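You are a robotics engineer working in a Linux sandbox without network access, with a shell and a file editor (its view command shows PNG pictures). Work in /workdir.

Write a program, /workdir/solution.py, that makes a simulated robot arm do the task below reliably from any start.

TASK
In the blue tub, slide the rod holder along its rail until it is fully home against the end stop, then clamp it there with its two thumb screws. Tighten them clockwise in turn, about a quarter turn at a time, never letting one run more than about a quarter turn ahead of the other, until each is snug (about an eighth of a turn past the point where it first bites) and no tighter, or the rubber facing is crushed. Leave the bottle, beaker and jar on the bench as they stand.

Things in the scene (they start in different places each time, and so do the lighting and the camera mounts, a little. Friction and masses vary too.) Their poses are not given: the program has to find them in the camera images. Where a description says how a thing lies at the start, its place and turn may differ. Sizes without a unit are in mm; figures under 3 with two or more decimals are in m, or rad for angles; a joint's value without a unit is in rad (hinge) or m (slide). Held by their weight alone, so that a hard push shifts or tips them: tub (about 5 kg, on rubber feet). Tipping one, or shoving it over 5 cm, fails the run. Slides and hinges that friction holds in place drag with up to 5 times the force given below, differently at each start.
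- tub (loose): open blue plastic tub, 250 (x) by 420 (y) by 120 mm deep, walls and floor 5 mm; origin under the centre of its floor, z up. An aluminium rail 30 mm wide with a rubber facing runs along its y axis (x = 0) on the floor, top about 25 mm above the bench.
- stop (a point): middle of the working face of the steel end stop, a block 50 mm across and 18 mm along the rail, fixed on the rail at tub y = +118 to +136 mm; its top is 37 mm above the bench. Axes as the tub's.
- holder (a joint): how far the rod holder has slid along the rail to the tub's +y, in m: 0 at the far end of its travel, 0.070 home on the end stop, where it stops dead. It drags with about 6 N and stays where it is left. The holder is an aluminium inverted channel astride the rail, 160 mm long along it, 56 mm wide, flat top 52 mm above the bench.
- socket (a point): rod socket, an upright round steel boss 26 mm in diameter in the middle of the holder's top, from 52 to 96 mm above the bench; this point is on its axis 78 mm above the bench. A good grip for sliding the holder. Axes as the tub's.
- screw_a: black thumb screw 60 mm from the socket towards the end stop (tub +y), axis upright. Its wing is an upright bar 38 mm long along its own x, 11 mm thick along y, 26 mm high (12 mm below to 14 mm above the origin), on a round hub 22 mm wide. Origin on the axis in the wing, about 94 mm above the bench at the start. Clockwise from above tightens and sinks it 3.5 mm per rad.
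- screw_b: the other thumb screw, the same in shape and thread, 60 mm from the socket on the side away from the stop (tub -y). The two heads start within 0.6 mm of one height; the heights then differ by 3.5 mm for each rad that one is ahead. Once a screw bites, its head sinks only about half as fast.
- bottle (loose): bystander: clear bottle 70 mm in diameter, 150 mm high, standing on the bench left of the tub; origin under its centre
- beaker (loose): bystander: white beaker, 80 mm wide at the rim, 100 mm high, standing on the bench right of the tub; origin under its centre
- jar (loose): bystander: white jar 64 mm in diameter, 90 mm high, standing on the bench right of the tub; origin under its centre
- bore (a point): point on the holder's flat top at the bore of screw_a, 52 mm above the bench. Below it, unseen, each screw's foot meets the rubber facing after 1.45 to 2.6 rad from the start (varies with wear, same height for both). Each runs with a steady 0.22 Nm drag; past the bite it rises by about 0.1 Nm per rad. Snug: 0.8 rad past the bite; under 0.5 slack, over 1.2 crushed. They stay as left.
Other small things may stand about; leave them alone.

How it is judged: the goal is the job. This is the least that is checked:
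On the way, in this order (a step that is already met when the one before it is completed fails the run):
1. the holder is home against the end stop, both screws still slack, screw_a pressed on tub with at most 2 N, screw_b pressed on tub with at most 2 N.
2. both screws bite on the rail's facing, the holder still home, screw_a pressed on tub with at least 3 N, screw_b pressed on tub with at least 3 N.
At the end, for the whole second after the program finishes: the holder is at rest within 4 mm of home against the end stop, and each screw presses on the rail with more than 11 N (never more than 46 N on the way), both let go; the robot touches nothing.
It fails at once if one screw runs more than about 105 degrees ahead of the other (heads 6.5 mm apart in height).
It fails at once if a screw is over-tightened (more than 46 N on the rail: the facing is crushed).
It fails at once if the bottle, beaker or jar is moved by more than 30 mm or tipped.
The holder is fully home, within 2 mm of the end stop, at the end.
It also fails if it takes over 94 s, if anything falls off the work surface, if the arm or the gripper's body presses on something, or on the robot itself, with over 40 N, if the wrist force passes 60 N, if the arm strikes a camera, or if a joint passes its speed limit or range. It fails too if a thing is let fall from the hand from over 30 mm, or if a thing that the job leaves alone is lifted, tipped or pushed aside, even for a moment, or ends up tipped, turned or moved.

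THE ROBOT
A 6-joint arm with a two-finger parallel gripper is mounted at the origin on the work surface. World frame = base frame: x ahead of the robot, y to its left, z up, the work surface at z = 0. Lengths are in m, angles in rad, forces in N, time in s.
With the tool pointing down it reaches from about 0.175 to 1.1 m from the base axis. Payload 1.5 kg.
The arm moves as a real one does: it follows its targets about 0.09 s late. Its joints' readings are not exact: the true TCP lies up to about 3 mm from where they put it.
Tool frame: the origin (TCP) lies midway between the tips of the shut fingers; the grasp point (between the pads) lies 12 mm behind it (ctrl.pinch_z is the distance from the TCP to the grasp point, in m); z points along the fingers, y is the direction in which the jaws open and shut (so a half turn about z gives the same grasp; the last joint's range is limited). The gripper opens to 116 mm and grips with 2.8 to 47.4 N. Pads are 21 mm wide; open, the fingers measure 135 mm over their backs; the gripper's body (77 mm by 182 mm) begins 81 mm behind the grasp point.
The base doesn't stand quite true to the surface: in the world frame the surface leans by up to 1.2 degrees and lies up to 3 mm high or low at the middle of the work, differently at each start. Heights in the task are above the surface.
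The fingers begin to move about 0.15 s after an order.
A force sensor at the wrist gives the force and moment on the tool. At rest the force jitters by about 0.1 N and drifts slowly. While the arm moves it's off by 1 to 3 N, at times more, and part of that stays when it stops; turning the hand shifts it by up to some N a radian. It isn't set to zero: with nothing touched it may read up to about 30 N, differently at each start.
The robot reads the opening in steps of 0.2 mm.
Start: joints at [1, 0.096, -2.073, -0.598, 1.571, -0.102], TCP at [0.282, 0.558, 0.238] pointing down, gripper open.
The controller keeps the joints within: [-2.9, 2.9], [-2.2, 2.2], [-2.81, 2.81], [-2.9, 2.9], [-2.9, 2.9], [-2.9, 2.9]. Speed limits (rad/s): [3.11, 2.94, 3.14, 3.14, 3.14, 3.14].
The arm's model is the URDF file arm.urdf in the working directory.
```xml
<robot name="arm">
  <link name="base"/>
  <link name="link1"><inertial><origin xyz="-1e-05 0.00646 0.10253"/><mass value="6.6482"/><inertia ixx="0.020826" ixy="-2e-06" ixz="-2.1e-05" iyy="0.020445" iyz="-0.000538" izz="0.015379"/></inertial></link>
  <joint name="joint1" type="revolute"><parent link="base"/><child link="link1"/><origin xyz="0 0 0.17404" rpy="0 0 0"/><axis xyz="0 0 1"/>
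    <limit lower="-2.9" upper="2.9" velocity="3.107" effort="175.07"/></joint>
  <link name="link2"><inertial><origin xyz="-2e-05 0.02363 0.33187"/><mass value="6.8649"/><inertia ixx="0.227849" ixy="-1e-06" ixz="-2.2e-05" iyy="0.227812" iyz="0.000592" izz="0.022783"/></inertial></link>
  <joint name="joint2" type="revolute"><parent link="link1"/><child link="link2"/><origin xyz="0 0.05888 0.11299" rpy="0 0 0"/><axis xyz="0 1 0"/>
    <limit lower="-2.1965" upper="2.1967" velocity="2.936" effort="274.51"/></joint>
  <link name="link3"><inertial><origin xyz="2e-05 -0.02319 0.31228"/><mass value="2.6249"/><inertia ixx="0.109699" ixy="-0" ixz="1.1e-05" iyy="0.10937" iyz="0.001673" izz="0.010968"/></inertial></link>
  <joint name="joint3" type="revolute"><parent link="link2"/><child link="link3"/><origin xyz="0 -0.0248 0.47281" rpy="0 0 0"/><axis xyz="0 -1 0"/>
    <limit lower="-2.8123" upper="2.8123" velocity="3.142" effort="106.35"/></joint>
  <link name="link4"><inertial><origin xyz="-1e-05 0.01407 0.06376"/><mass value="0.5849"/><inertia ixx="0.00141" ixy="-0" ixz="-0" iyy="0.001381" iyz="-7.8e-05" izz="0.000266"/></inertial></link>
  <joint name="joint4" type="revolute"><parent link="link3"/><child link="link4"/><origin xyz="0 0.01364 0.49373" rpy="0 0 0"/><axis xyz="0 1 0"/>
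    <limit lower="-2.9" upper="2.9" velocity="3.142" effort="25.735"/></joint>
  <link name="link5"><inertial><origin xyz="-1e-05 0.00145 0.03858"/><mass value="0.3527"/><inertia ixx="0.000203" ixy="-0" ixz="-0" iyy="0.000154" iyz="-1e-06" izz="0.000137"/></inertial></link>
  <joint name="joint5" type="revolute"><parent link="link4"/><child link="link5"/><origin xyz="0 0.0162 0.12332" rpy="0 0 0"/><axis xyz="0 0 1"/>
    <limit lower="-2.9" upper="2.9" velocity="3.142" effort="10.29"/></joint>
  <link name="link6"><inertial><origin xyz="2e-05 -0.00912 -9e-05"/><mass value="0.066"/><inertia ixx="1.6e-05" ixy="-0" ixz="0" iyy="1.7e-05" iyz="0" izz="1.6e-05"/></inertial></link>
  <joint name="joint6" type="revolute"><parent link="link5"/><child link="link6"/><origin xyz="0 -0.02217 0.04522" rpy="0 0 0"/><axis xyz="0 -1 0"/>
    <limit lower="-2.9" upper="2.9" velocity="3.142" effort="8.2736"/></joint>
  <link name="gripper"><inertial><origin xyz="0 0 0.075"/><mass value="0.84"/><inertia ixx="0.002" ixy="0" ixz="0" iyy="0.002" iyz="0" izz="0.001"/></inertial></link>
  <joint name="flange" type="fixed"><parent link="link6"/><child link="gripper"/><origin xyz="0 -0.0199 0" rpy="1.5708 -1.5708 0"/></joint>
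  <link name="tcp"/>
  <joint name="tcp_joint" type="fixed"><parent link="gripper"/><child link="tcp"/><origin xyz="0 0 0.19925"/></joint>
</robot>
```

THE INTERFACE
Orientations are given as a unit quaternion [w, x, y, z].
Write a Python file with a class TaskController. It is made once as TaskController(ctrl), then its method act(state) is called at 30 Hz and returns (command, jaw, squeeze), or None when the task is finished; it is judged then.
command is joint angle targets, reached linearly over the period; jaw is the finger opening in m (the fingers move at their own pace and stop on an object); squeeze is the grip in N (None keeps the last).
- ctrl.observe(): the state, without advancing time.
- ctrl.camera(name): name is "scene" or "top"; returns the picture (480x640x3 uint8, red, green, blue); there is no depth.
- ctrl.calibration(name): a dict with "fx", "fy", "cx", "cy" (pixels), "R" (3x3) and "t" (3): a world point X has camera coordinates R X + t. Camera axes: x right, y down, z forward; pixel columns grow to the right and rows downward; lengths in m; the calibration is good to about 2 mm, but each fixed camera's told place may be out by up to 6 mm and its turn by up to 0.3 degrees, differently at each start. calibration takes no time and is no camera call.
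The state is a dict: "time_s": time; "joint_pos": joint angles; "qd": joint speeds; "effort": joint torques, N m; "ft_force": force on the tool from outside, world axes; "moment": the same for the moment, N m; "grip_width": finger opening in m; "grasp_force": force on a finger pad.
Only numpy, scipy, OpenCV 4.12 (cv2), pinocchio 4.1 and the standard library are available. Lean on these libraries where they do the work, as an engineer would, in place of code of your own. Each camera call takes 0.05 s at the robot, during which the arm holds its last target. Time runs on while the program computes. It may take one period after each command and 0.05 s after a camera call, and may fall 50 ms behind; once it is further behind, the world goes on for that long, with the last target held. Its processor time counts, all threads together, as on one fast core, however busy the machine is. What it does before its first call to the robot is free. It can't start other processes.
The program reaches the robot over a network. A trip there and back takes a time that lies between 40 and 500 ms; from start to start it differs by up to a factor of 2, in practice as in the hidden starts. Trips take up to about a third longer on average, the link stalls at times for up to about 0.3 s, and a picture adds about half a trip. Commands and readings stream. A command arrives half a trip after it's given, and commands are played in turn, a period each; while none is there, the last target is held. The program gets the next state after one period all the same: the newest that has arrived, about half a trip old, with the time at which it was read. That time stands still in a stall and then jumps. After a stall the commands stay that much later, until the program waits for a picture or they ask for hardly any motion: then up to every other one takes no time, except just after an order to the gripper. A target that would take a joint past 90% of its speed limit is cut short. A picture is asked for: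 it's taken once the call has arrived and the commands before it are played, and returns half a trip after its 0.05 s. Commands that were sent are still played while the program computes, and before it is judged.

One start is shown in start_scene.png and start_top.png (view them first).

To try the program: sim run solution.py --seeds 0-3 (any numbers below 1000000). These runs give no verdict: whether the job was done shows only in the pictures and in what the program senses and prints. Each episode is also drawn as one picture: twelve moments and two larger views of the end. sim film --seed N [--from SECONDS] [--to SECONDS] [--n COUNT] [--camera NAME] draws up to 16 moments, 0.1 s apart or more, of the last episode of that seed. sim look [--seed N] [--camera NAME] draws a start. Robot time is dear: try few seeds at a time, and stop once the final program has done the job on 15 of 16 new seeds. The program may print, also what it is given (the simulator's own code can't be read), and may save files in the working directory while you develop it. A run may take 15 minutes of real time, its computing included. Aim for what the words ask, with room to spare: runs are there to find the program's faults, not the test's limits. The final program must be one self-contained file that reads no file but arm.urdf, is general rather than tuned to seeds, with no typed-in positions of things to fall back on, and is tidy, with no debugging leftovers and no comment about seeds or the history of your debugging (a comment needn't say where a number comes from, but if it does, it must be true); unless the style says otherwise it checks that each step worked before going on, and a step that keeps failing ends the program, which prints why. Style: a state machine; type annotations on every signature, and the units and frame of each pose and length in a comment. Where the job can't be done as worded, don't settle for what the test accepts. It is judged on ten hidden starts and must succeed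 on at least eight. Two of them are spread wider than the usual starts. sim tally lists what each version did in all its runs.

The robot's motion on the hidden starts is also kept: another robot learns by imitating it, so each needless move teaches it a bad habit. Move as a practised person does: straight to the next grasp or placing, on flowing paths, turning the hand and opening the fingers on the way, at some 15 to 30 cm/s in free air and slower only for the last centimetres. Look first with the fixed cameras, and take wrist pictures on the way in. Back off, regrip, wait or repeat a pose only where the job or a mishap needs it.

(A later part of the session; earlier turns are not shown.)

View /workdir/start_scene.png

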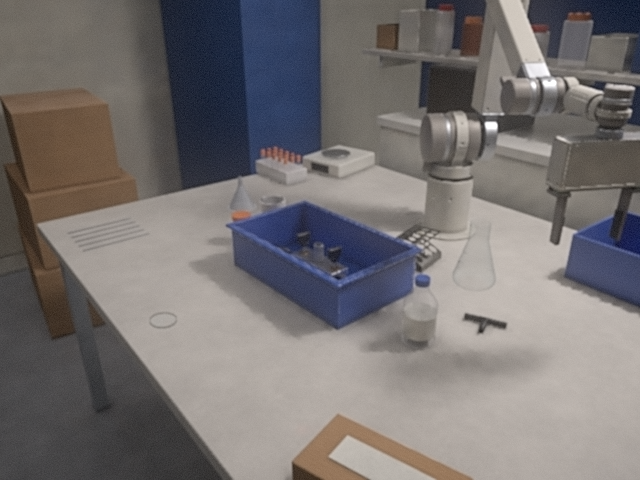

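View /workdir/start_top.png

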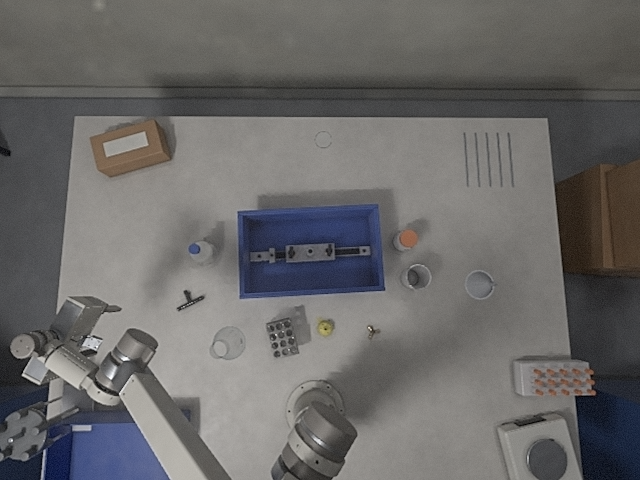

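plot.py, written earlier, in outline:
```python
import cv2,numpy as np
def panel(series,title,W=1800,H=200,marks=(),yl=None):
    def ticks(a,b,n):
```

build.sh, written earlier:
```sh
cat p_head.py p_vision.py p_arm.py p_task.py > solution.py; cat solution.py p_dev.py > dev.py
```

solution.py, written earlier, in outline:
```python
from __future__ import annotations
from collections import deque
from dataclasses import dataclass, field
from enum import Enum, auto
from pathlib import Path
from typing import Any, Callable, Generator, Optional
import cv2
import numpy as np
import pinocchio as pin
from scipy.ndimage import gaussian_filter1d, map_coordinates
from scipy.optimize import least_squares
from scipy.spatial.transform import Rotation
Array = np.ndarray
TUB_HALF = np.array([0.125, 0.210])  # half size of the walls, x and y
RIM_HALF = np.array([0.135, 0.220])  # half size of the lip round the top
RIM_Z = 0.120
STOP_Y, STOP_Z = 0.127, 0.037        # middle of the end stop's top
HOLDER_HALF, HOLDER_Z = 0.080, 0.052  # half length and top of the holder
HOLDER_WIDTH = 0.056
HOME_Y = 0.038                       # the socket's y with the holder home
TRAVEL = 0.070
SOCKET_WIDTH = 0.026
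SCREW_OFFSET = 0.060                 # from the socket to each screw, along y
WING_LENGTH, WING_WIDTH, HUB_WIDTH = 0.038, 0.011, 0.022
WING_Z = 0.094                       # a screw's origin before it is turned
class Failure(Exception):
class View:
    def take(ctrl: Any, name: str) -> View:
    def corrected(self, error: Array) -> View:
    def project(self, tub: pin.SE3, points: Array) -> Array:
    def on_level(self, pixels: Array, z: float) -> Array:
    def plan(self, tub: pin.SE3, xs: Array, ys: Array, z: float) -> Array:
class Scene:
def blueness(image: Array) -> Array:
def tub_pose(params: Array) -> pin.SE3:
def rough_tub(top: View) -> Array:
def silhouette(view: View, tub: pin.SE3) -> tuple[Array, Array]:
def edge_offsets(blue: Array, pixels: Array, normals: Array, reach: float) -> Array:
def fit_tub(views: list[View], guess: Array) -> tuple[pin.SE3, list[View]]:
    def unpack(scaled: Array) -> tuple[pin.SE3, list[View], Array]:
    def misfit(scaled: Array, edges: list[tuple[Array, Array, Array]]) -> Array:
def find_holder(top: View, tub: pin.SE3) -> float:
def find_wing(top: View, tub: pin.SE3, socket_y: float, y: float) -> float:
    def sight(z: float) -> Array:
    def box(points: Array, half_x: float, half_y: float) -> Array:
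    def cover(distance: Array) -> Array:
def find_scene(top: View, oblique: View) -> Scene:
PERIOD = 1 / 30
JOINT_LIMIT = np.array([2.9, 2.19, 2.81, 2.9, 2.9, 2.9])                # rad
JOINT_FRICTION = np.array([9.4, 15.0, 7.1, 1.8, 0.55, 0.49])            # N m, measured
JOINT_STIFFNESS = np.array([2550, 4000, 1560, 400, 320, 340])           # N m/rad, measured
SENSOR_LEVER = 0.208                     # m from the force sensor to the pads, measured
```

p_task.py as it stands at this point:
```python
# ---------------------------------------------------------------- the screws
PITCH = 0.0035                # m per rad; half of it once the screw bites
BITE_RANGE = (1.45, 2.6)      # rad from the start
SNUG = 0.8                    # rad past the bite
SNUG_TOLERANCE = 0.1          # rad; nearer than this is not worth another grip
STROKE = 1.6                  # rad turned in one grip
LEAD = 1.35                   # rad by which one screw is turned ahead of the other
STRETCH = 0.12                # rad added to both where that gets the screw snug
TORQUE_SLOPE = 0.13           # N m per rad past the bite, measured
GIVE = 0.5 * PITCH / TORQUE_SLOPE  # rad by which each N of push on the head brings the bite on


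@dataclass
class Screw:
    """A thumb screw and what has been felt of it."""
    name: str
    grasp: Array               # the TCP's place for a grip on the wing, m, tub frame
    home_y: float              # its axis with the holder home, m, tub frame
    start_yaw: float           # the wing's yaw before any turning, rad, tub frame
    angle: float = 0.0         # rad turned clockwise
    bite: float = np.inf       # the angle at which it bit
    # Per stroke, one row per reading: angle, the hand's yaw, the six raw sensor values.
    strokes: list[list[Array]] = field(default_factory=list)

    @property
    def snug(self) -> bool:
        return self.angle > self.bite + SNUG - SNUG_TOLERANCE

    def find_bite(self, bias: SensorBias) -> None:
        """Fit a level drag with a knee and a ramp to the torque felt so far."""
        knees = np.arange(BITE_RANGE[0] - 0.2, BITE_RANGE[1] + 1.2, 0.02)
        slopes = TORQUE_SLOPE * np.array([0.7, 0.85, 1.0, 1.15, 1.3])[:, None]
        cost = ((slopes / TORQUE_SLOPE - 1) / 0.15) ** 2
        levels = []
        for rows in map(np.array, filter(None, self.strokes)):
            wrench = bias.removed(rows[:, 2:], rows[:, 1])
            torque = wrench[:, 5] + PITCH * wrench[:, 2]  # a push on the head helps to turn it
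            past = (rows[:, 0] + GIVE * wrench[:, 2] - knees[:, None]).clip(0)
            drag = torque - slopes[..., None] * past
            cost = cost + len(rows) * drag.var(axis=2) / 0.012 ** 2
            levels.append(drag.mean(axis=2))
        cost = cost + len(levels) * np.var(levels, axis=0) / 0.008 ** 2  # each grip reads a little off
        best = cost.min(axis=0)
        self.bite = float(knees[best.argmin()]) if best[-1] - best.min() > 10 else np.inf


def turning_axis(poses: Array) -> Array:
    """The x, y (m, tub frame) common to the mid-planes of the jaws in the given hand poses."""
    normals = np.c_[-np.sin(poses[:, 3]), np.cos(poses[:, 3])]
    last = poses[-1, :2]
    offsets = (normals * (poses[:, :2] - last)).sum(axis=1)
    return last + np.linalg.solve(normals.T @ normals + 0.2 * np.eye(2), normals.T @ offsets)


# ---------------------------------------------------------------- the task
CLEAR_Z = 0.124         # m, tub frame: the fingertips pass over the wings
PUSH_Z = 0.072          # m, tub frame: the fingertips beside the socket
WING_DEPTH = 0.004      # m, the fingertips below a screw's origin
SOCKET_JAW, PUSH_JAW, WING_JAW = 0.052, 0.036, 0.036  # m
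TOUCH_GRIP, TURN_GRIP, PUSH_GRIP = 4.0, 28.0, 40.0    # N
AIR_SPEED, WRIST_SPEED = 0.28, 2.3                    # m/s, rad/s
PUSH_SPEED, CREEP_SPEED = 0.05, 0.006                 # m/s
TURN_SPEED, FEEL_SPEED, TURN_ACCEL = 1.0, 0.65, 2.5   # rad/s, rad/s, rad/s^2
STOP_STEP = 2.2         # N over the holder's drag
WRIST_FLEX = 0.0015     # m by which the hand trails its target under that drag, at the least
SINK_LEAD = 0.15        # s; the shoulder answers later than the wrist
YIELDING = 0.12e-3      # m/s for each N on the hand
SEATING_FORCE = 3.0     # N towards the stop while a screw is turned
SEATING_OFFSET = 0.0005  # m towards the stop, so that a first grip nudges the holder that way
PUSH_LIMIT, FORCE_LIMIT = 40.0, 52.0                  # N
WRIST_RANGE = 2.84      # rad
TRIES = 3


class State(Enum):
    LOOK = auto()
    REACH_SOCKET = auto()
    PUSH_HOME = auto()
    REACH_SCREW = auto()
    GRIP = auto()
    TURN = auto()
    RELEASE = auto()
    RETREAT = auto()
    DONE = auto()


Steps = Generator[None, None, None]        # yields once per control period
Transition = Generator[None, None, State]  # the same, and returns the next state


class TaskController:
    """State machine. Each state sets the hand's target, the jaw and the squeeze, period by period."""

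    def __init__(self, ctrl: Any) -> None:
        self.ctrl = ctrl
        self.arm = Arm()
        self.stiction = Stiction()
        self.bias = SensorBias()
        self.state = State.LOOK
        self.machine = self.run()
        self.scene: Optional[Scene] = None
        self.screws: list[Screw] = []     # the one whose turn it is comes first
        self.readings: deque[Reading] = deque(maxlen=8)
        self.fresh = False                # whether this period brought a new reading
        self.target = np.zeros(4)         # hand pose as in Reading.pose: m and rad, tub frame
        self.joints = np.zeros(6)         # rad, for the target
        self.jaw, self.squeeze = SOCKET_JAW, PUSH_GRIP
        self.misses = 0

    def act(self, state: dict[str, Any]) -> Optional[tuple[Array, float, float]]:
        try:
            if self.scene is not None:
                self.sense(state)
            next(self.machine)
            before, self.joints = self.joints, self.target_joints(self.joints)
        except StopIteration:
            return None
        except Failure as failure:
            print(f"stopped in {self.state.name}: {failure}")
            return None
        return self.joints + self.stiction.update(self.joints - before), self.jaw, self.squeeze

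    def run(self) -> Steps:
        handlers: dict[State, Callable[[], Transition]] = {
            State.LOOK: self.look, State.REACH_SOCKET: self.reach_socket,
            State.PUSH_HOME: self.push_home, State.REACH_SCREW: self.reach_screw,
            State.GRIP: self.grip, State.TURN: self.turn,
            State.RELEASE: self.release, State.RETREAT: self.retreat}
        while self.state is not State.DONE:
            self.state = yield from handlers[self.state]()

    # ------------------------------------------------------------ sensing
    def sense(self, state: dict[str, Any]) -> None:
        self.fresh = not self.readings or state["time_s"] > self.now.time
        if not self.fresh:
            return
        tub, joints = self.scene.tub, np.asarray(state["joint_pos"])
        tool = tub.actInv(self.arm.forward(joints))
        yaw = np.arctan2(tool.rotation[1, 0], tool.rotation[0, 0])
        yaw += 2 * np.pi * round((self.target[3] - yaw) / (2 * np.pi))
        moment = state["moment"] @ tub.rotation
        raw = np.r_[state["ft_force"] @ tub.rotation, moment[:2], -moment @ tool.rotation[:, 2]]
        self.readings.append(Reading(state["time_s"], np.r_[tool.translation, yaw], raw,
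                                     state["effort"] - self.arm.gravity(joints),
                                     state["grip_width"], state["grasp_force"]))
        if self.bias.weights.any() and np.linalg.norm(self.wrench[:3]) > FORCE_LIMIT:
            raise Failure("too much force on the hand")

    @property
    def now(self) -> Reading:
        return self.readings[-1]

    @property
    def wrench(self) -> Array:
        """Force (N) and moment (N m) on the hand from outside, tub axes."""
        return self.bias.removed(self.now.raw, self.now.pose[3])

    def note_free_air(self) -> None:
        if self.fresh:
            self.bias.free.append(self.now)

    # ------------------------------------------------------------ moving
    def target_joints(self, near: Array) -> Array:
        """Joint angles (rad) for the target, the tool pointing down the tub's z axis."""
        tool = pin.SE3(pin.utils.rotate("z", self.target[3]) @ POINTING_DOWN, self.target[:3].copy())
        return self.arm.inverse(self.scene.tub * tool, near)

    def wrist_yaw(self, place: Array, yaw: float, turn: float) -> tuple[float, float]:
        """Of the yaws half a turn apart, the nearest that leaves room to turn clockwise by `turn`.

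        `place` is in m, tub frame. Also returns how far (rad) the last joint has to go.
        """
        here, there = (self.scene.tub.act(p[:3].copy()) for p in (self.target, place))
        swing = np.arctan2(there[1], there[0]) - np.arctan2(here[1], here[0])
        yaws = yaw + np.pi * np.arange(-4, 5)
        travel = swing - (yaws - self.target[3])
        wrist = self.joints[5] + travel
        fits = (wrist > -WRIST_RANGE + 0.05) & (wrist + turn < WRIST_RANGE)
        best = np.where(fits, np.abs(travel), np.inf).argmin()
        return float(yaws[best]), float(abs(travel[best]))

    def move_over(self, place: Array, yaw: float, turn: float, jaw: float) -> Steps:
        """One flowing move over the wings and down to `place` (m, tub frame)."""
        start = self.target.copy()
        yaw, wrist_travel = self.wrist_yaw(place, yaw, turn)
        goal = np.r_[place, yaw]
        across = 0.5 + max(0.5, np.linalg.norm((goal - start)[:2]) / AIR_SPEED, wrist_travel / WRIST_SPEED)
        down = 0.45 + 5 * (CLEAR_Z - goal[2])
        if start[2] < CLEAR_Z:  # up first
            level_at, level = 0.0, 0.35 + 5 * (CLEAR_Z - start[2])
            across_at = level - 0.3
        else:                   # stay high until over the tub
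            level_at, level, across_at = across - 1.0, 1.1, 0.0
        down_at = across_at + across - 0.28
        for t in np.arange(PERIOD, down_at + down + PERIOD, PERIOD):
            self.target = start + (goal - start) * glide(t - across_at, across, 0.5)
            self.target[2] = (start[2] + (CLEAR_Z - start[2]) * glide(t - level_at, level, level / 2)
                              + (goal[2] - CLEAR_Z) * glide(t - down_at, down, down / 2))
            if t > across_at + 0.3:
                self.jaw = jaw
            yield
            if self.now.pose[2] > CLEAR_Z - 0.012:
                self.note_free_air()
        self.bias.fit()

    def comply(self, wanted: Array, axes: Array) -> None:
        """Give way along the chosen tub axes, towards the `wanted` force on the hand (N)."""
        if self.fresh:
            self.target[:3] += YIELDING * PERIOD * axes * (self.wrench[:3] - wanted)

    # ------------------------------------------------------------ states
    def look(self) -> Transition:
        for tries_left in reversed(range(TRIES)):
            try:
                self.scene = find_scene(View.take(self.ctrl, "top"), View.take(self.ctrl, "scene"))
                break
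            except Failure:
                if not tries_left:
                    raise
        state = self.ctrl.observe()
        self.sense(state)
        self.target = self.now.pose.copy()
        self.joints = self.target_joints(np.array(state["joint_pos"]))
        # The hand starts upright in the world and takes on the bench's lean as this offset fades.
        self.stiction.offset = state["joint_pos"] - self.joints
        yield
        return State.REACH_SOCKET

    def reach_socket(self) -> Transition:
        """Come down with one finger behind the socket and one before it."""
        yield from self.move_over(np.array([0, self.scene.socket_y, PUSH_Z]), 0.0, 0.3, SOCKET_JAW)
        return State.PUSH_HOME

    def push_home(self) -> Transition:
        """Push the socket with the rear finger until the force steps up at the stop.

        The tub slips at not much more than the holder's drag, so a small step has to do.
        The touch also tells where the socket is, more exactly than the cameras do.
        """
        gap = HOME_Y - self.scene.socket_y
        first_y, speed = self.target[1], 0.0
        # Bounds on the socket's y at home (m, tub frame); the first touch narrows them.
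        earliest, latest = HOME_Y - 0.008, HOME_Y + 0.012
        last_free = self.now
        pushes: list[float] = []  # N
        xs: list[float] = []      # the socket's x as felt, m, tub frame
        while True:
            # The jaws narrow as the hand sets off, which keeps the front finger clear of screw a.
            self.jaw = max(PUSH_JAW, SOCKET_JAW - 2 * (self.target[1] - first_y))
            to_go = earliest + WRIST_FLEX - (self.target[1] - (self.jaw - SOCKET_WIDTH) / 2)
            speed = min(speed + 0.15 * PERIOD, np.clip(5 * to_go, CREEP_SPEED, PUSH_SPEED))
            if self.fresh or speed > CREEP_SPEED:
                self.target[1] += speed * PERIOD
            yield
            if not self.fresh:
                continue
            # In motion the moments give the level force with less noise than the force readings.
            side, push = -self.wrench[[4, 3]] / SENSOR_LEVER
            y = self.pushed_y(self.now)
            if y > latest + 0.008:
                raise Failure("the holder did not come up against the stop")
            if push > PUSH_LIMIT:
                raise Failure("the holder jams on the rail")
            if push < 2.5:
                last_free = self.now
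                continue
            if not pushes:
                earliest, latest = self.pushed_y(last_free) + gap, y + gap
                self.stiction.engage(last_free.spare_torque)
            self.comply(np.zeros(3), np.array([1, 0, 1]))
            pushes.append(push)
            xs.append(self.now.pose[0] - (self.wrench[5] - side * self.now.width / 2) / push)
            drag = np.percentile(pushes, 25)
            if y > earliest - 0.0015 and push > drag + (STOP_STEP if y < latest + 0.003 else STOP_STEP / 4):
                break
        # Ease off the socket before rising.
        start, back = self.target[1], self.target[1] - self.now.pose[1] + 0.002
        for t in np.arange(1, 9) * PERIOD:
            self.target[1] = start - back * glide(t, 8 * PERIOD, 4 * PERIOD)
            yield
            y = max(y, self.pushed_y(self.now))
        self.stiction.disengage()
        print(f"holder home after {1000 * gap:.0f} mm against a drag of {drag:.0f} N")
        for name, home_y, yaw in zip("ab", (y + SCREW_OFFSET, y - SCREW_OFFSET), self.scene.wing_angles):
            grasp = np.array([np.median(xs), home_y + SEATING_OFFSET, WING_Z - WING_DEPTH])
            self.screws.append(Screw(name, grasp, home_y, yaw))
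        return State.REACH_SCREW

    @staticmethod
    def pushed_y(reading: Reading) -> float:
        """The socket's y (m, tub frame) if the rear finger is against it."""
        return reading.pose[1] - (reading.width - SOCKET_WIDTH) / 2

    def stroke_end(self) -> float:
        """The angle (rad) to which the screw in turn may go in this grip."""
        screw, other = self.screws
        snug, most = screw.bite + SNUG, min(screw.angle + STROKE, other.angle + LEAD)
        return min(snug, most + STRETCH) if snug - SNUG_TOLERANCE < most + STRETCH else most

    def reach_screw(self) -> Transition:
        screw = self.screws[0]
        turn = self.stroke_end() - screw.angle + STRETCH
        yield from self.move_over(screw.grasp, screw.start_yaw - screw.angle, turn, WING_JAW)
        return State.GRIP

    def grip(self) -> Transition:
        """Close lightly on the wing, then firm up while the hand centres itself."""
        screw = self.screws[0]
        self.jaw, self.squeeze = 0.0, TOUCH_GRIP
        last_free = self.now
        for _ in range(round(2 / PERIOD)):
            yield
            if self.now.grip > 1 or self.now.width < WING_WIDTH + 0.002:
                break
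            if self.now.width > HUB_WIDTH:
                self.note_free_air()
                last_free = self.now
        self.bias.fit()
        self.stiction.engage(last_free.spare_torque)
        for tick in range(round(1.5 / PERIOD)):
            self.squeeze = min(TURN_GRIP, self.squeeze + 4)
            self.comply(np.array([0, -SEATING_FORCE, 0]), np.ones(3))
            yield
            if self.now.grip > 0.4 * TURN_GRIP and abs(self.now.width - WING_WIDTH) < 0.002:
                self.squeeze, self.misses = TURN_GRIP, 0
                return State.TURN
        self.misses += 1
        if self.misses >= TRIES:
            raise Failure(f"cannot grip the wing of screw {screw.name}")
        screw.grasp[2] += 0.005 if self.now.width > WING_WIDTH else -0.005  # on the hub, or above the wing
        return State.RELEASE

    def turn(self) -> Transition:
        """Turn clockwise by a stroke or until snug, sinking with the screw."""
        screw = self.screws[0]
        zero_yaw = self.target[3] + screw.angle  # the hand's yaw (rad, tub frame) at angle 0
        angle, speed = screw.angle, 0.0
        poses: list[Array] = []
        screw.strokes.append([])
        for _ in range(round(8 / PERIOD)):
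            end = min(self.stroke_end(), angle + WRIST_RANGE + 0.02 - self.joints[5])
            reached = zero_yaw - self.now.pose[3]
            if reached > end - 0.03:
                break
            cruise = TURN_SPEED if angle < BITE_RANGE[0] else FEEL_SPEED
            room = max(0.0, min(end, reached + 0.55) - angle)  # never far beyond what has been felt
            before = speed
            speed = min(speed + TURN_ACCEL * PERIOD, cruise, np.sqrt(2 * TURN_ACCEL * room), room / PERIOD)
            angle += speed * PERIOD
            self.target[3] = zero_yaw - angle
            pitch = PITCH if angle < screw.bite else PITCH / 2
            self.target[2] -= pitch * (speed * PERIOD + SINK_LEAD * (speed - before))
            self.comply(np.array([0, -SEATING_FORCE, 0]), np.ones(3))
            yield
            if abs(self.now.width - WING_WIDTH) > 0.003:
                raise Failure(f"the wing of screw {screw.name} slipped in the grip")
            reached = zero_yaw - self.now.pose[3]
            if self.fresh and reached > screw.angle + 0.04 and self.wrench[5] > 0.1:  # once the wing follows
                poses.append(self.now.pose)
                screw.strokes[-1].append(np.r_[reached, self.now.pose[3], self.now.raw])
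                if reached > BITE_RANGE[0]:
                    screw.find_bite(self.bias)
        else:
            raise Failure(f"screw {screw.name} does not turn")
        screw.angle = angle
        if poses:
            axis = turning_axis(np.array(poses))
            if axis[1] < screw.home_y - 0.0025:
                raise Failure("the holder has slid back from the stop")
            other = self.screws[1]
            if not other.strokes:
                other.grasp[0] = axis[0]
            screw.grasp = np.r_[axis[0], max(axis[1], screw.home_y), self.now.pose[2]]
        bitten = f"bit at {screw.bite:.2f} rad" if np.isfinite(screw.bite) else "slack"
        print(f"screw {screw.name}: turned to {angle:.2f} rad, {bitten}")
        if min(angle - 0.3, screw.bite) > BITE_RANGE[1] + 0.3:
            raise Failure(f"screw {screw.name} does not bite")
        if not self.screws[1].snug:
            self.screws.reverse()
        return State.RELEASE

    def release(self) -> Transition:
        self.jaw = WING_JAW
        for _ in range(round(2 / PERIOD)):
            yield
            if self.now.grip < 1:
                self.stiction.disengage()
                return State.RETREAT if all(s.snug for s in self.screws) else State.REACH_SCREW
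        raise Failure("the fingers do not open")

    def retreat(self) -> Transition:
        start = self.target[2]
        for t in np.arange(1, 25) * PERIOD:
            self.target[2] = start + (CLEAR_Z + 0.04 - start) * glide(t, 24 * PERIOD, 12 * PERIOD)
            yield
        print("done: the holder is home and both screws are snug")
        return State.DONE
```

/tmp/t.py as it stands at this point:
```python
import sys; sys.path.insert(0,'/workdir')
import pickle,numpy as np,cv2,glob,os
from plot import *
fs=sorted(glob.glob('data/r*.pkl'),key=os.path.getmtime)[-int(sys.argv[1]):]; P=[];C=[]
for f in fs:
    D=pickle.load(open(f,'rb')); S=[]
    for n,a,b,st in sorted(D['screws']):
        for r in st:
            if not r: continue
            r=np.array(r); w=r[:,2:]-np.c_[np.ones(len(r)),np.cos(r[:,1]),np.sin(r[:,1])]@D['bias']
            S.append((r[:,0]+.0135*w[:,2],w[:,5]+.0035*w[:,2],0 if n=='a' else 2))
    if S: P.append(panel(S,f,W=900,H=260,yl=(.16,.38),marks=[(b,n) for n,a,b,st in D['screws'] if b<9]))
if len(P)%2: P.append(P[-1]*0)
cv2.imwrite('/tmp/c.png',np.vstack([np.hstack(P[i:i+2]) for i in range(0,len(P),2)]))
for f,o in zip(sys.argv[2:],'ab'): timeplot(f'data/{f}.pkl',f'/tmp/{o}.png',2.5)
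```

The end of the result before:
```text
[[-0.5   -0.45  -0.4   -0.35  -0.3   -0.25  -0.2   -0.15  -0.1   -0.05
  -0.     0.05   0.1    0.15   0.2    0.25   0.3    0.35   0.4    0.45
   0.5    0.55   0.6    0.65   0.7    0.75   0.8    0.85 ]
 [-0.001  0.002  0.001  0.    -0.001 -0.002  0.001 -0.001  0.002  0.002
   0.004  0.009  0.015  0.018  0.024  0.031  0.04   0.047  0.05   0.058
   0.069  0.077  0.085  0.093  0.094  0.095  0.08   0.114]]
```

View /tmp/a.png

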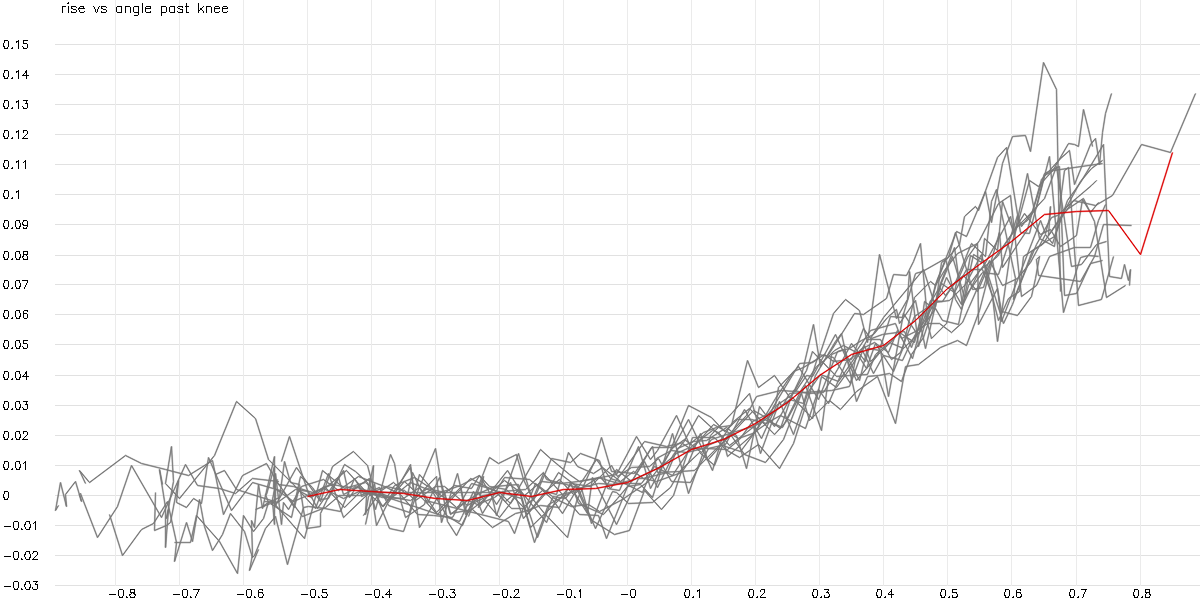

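```bash
cd /workdir; python - <<'E'
def sub(f,*pairs):
    s=open(f).read()
    for a,b in pairs:
        assert s.count(a)==1,a
        s=s.replace(a,b)
    open(f,'w').write(s)
s=open('p_task.py').read()
a=s.index('    def turn('); b=s.index('    def retreat(')
s=s[:a]+'''    def turn(self) -> Transition:
        """Turn clockwise by a stroke or until snug, sinking with the screw."""
        screw = self.screws[0]
        screw.strokes.append([])
        speed = 0.0
        for _ in range(round(8 / PERIOD)):
            to_go = min(self.stroke_end() - screw.angle, WRIST_RANGE + 0.02 - self.joints[5])
            if to_go < 0.002:
                return State.RELEASE
            if to_go < 0.12:  # at rest the servos would press on to the offset targets
                self.stiction.disengage()
            # The target never runs far beyond what has been felt.
            room = max(0.0, min(to_go, 0.55 - (self.now.pose[3] - self.target[3])))
            cruise = TURN_SPEED if screw.angle < BITE_RANGE[0] else FEEL_SPEED
            before = speed
            speed = min(speed + TURN_ACCEL * PERIOD, cruise, np.sqrt(2 * TURN_ACCEL * room), room / PERIOD)
            pitch = PITCH if screw.angle < screw.bite else PITCH / 2
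            screw.angle += speed * PERIOD
            self.target[3] -= speed * PERIOD
            self.target[2] -= pitch * (speed * PERIOD + SINK_LEAD * (speed - before))
            self.comply(np.array([0, -SEATING_FORCE, 0]), np.ones(3))
            yield
            if abs(self.now.width - WING_WIDTH) > 0.003:
                raise Failure(f"the wing of screw {screw.name} slipped in the grip")
            self.feel(screw)
        raise Failure(f"screw {screw.name} does not turn")

    def feel(self, screw: Screw) -> None:
        """Keep the newest reading if the wing is being driven, and look for the bite."""
        turning = self.readings[0].pose[3] - self.now.pose[3] > 0.2 * (self.now.time - self.readings[0].time)
        if self.fresh and turning and self.now.grip > 0.8 * TURN_GRIP and self.wrench[5] > 0.1:
            angle = screw.angle - (self.now.pose[3] - self.target[3])
            screw.strokes[-1].append(np.r_[angle, self.now.pose, self.now.raw])
            if angle > BITE_RANGE[0]:
                screw.find_bite(self.bias)

    def release(self) -> Transition:
        """Let go as the turn runs out, check the stroke and choose the next one."""
        screw, other = self.screws
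        yield from self.open_fingers(lambda: self.feel(screw))
        if abs(self.now.pose[3] - self.target[3]) > 0.1:
            raise Failure(f"the hand did not finish turning screw {screw.name}")
        if screw.strokes[-1]:
            x, y = turning_axis(np.array(screw.strokes[-1])[:, 1:5])
            if y < screw.home_y - 0.0025:
                raise Failure("the holder has slid back from the stop")
            screw.grasp = np.array([x, max(y, screw.home_y), self.now.pose[2]])
            if not other.strokes:
                other.grasp[0] = x
        bitten = f"bit at {screw.bite:.2f} rad" if np.isfinite(screw.bite) else "slack"
        print(f"screw {screw.name}: turned to {screw.angle:.2f} rad, {bitten}")
        if min(screw.angle - 0.3, screw.bite) > BITE_RANGE[1] + 0.3:
            raise Failure(f"screw {screw.name} does not bite")
        if not screw.snug and len(screw.strokes) >= MOST_STROKES:
            raise Failure(f"screw {screw.name} does not get snug")
        if screw.snug and other.snug:
            return State.RETREAT
        if not other.snug:
            self.screws.reverse()
        return State.REACH_SCREW

    def open_fingers(self, meanwhile: Callable[[], None] = lambda: None) -> Steps:
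        self.jaw = WING_JAW
        self.stiction.disengage()
        for _ in range(round(2 / PERIOD)):
            yield
            meanwhile()
            if self.now.grip < 1:
                return
        raise Failure("the fingers do not open")

'''+s[b:]
open('p_task.py','w').write(s)
sub('p_task.py',
("""  # on the hub, or above the wing
        return State.RELEASE""","""  # on the hub, or above the wing
        yield from self.open_fingers()
        return State.REACH_SCREW"""),
("angle, the hand's yaw, the six raw sensor values.","angle (rad), Reading.pose, Reading.raw."),
("bias.removed(rows[:, 2:], rows[:, 1])","bias.removed(rows[:, 5:], rows[:, 4])"),
("self.bite = float(knees[best.argmin()]) if","self.bite = float(knees[best.argmin()]) - SOFT_ONSET if"),
("GIVE = ","SOFT_ONSET = 0.05             # rad by which the rise begins before a straight ramp's knee, measured\nGIVE = "),
("self.angle > self.bite + SNUG - SNUG_TOLERANCE","self.angle > self.bite + SNUG - SNUG_TOLERANCE - 0.07  # the estimate shifts a little to the last"),
("SNUG_TOLERANCE = 0.1  ","SNUG_TOLERANCE = 0.08 "),
("TORQUE_SLOPE = 0.13 ","MOST_STROKES = 5              # per screw\nTORQUE_SLOPE = 0.13 "),
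("deque(maxlen=8)","deque(maxlen=3)"),
)
E
sed -i 's/r\[:,2:\]-np.c_\[np.ones(len(r)),np.cos(r\[:,1\]),np.sin(r\[:,1\])\]/r[:,5:]-np.c_[np.ones(len(r)),np.cos(r[:,4]),np.sin(r[:,4])]/' /tmp/t.py /tmp/s.py; mkdir -p old; mv data/r*.pkl old/
sh build.sh; sim run dev.py --seeds 4,6,9,10 | grep -v drawn; python /tmp/t.py 4 r58936
```

View /tmp/a.png

View /tmp/c.png

```text
seed 4: ran (30.07 s, 0.11 s of it while the program computed)
  peaks (forces smoothed over 0.04 s; joint_speed as a share of its limit): {'wrist_N': 19.31, 'joint_speed': 0.73}
  printed:
    holder home after 26 mm against a drag of 8 N
    screw a: turned to 1.35 rad, slack
    screw b: turned to 2.46 rad, bit at 1.62 rad
    screw a: turned to 2.66 rad, bit at 1.86 rad
    done: the holder is home and both screws are snug
    Fz -15.0 4.0 Fy back 2.4 rail peak 33.0
    END 25.6167 grasp-home [('a', 4.2, 0.0), ('b', 4.8, 0.0)]
    r58936 CHECK gap mm -0.0 tub moved [-0.   0.2  0. ] wing err [0.02, -0.02] past [0.8, 0.84]
seed 6: ran (35.3 s, 0.09 s of it while the program computed)
  peaks (forces smoothed over 0.04 s; joint_speed as a share of its limit): {'wrist_N': 20.79, 'joint_speed': 0.73}
  printed:
    holder home after 68 mm against a drag of 12 N
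    screw a: turned to 1.35 rad, slack
    screw b: turned to 2.70 rad, bit at 2.38 rad
    screw a: turned to 3.10 rad, bit at 2.34 rad
    screw b: turned to 3.38 rad, bit at 2.58 rad
    done: the holder is home and both screws are snug
    Fz -12.0 13.0 Fy back 1.1 rail peak 38.0
    END 30.8417 grasp-home [('b', 3.1, 0.0), ('a', 3.4, 0.8)]
    r46247 CHECK gap mm 1.25 tub moved [0.3 1.4 0.2] wing err [0.04, 0.06] past [0.8, 0.76]
seed 9: ran (28.8 s, 0.08 s of it while the program computed)
  peaks (forces smoothed over 0.04 s; joint_speed as a share of its limit): {'wrist_N': 17.61, 'joint_speed': 0.73}
  printed:
    holder home after 56 mm against a drag of 12 N
    screw a: turned to 1.35 rad, slack
    screw b: turned to 2.62 rad, bit at 1.80 rad
    screw a: turned to 2.80 rad, bit at 2.00 rad
    done: the holder is home and both screws are snug
    Fz -14.0 2.0 Fy back 0.4 rail peak 32.0
    END 24.35 grasp-home [('a', -0.5, 0.0), ('b', -0.3, 0.0)]
    r65695 CHECK gap mm 0.25 tub moved [-0.2 -0.1 -0. ] wing err [0.11, 0.09] past [0.8, 0.82]
seed 10: ran (30.37 s, 0.07 s of it while the program computed)
  peaks (forces smoothed over 0.04 s; joint_speed as a share of its limit): {'wrist_N': 19.84, 'joint_speed': 0.73}
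  printed:
    holder home after 64 mm against a drag of 12 N
    screw a: turned to 1.35 rad, slack
    screw b: turned to 2.58 rad, bit at 1.78 rad
    screw a: turned to 2.69 rad, bit at 1.90 rad
    done: the holder is home and both screws are snug
    Fz -16.0 3.0 Fy back 3.2 rail peak 34.0
    END 25.925 grasp-home [('a', 1.9, 0.0), ('b', 2.4, 0.0)]
    r67873 CHECK gap mm 0.25 tub moved [-0.5  1.   0. ] wing err [-0.03, -0.07] past [0.79, 0.8]
4 run
```

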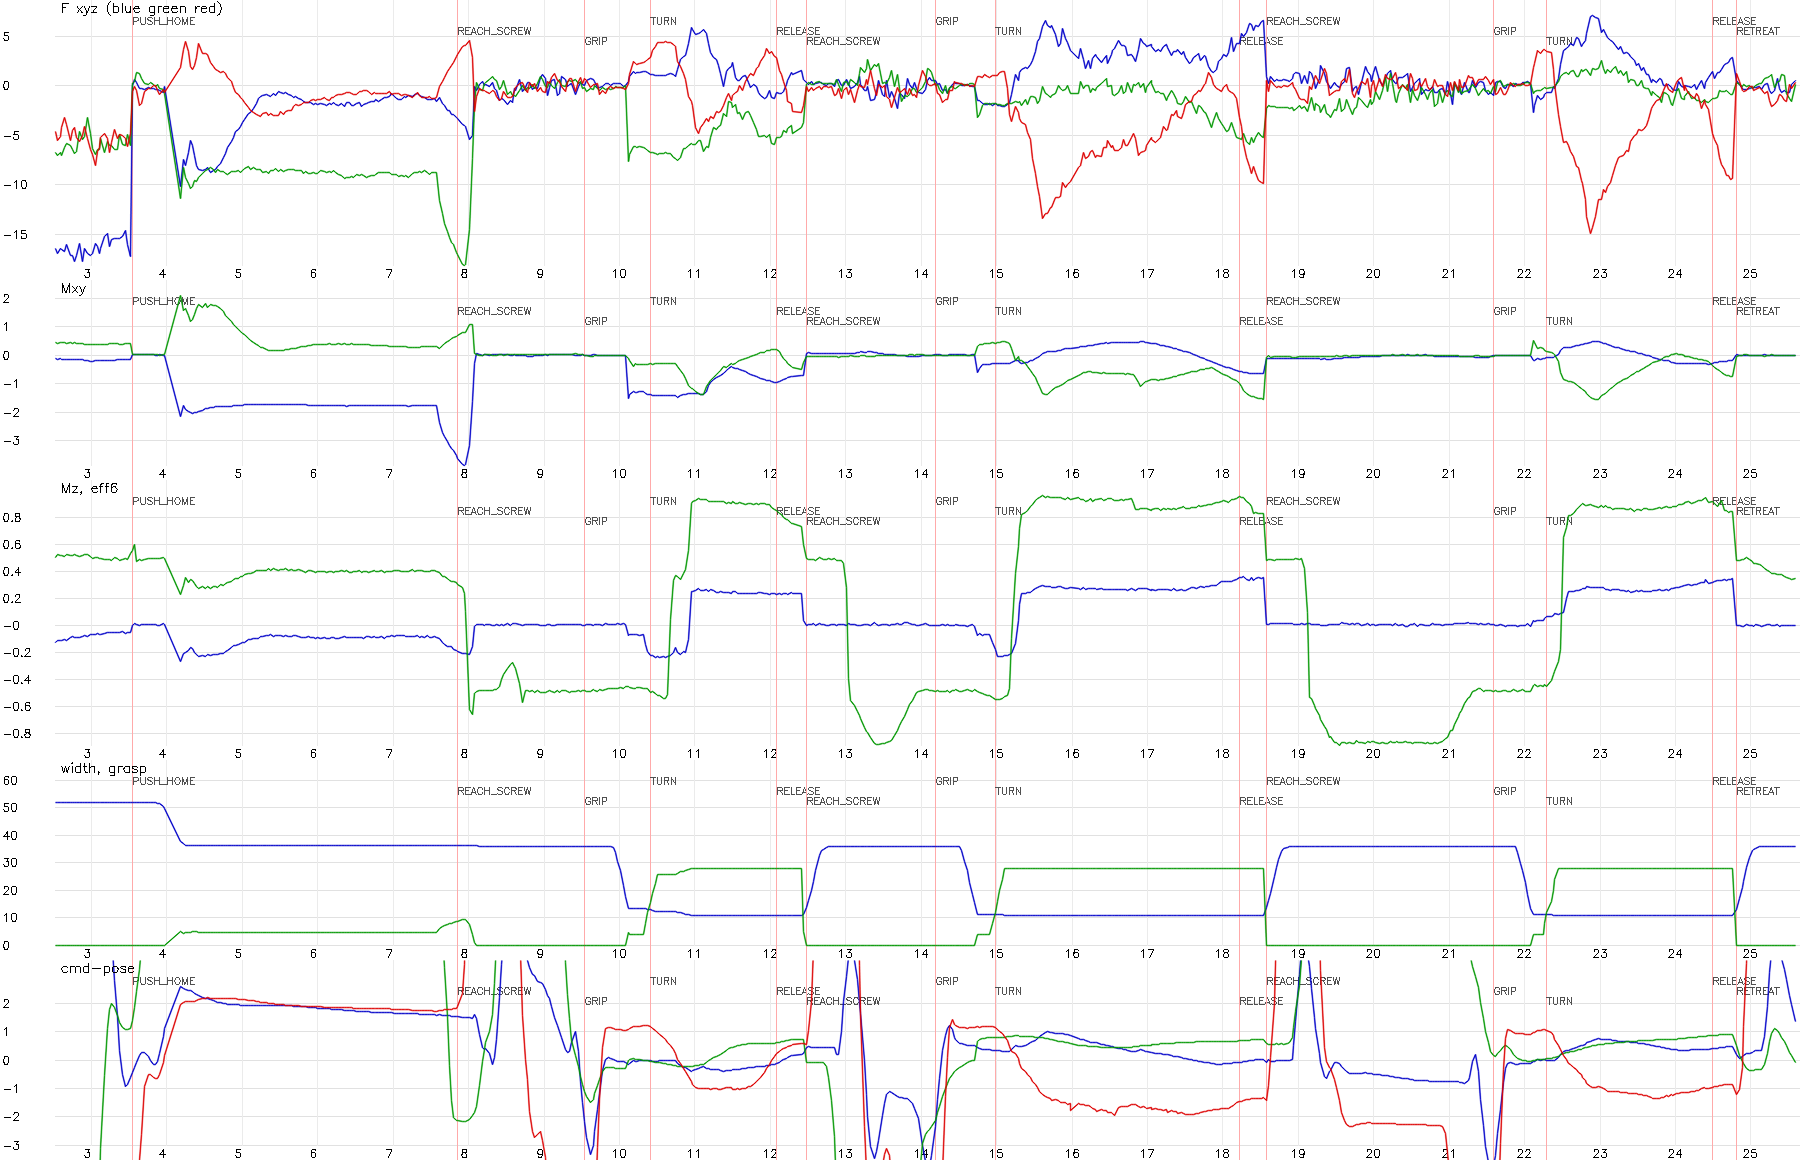

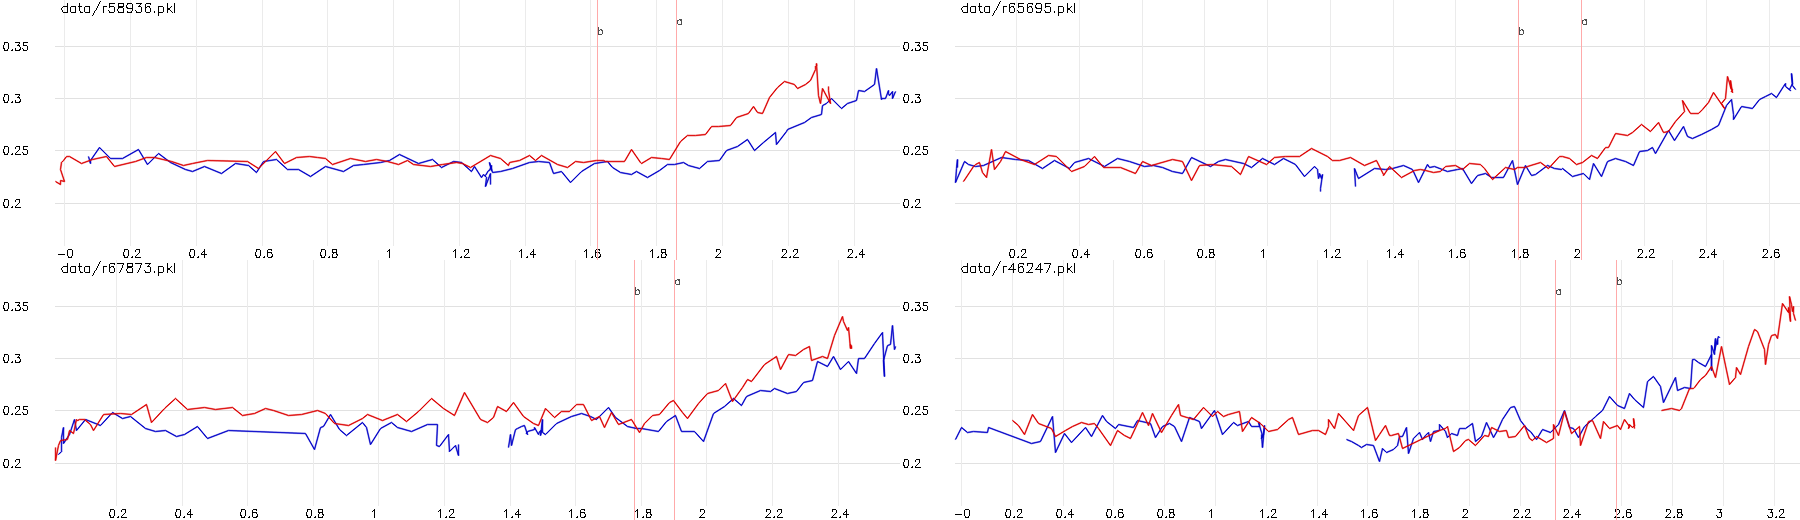

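```bash
cd /workdir; cat > /tmp/b.py <<'E'
import sys; sys.path.insert(0,'/workdir')
import pickle,numpy as np,cv2,glob
from plot import *
np.set_printoptions(precision=3,suppress=True,linewidth=200)
P=[]
for f in sorted(glob.glob('old/r*.pkl')):
    L=pickle.load(open(f,'rb'))['log'][1:]; g=lambda k:np.array([l[k] for l in L]); t=g('time_s'); tag=g('tag'); p=g('pose'); w=g('w'); q=g('joint_pos')
    free=np.char.startswith(tag,'REACH')&(p[:,2]>.112)|((tag=='GRIP')&(g('grip_width')>.022))
    T=lambda a:np.c_[np.ones(len(a)),np.cos(a),np.sin(a)]
    out=[]
    for A in (T(p[:,3]),T(q[:,5]),np.c_[T(p[:,3]),t],np.c_[T(p[:,3]),q[:,0]],np.c_[T(p[:,3]),p[:,3]],np.c_[T(p[:,3]),g('qd')[:,5]]):
        c=np.linalg.lstsq(A[free],w[free,5],rcond=None)[0]; out.append((w[:,5]-A@c)[free].std())
    A=T(p[:,3]);c=np.linalg.lstsq(A[free],w[free,5],rcond=None)[0]; r=w[:,5]-A@c
    st=[i for i in range(1,len(L)) if tag[i]=='TURN' and tag[i-1]!='TURN']; 
    if len(st)<3: continue
    k=st[2]; i=free&(t<=t[k]); tr=np.exp(-(t[k]-t[i])/15)[:,None]; c2=np.linalg.lstsq(A[i]*tr,w[i,5]*tr[:,0],rcond=None)[0]
    ys=p[k,3]-np.array([0,.8,1.6]); print(f,np.array(out)*1e3,'A2 yaw',ys[0].round(2),'err',(T(ys)@(c2-c))*1e3)
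    P.append(panel([(t[free],r[free]),(t[free],p[free,3]*.01)],f,W=900,H=200,yl=(-.035,.035)))
cv2.imwrite('/tmp/a.png',np.vstack([np.hstack(P[i:i+2]) for i in range(0,len(P)-1,2)]))
D=pickle.load(open('data/r46247.pkl','rb'))
import solution as S
class C:
    def calibration(s,n): return D['cal'][n]
    def camera(s,n): return D[n]
a,b=S.View.take(C(),'top'),S.View.take(C(),'scene'); tub,(top,_)=S.fit_tub([a,b],S.rough_tub(a))
im=np.ascontiguousarray((top.plan(tub,np.arange(-.04,.04,.0002),np.arange(-.06,.15,.0002),.096)*1.4).clip(0,255).astype('u1')); cv2.circle(im,(200,490),35,(255,255,0)); 
im2=np.ascontiguousarray((top.plan(tub,np.arange(-.04,.04,.0002),np.arange(-.06,.15,.0002),.052)*1.4).clip(0,255).astype('u1')); cv2.rectangle(im2,(60,90),(340,890),(255,255,0))
cv2.imwrite('/tmp/b.png',np.hstack([im,im2]).transpose(1,0,2)[...,::-1])
E
python /tmp/b.py
```

View /tmp/a.png

View /tmp/b.png

```text
old/r45037.pkl [6.158 6.429 6.121 6.128 6.109 6.003] A2 yaw 1.76 err [-0.308  1.761  2.249]
old/r46247.pkl [  9.361 222.962   9.355   9.146   9.101   9.111] A2 yaw 1.7 err [-0.225  3.291  3.9  ]
old/r47225.pkl [ 5.497 38.659  5.491  5.496  5.489  5.369] A2 yaw 1.7 err [1.675 1.908 1.358]
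old/r47557.pkl [ 6.069 41.2    5.987  5.974  5.888  5.727] A2 yaw 1.77 err [1.508 1.937 1.359]
old/r49652.pkl [ 5.682 14.901  5.681  5.682  5.671  5.187] A2 yaw -1.42 err [-0.955 -4.527 -7.571]
old/r52424.pkl [11.131 95.392 10.824 10.513 10.815 10.869] A2 yaw 1.7 err [0.615 3.973 3.595]
old/r53154.pkl [ 6.196 22.307  6.137  6.193  6.185  5.894] A2 yaw 1.77 err [-2.23   0.573  2.125]
old/r58936.pkl [ 5.386 33.011  5.177  5.267  5.326  5.061] A2 yaw 1.9 err [0.795 2.07  2.081]
old/r62153.pkl [ 5.222 20.35   5.165  5.168  5.158  5.036] A2 yaw 1.76 err [0.529 1.28  1.333]
```

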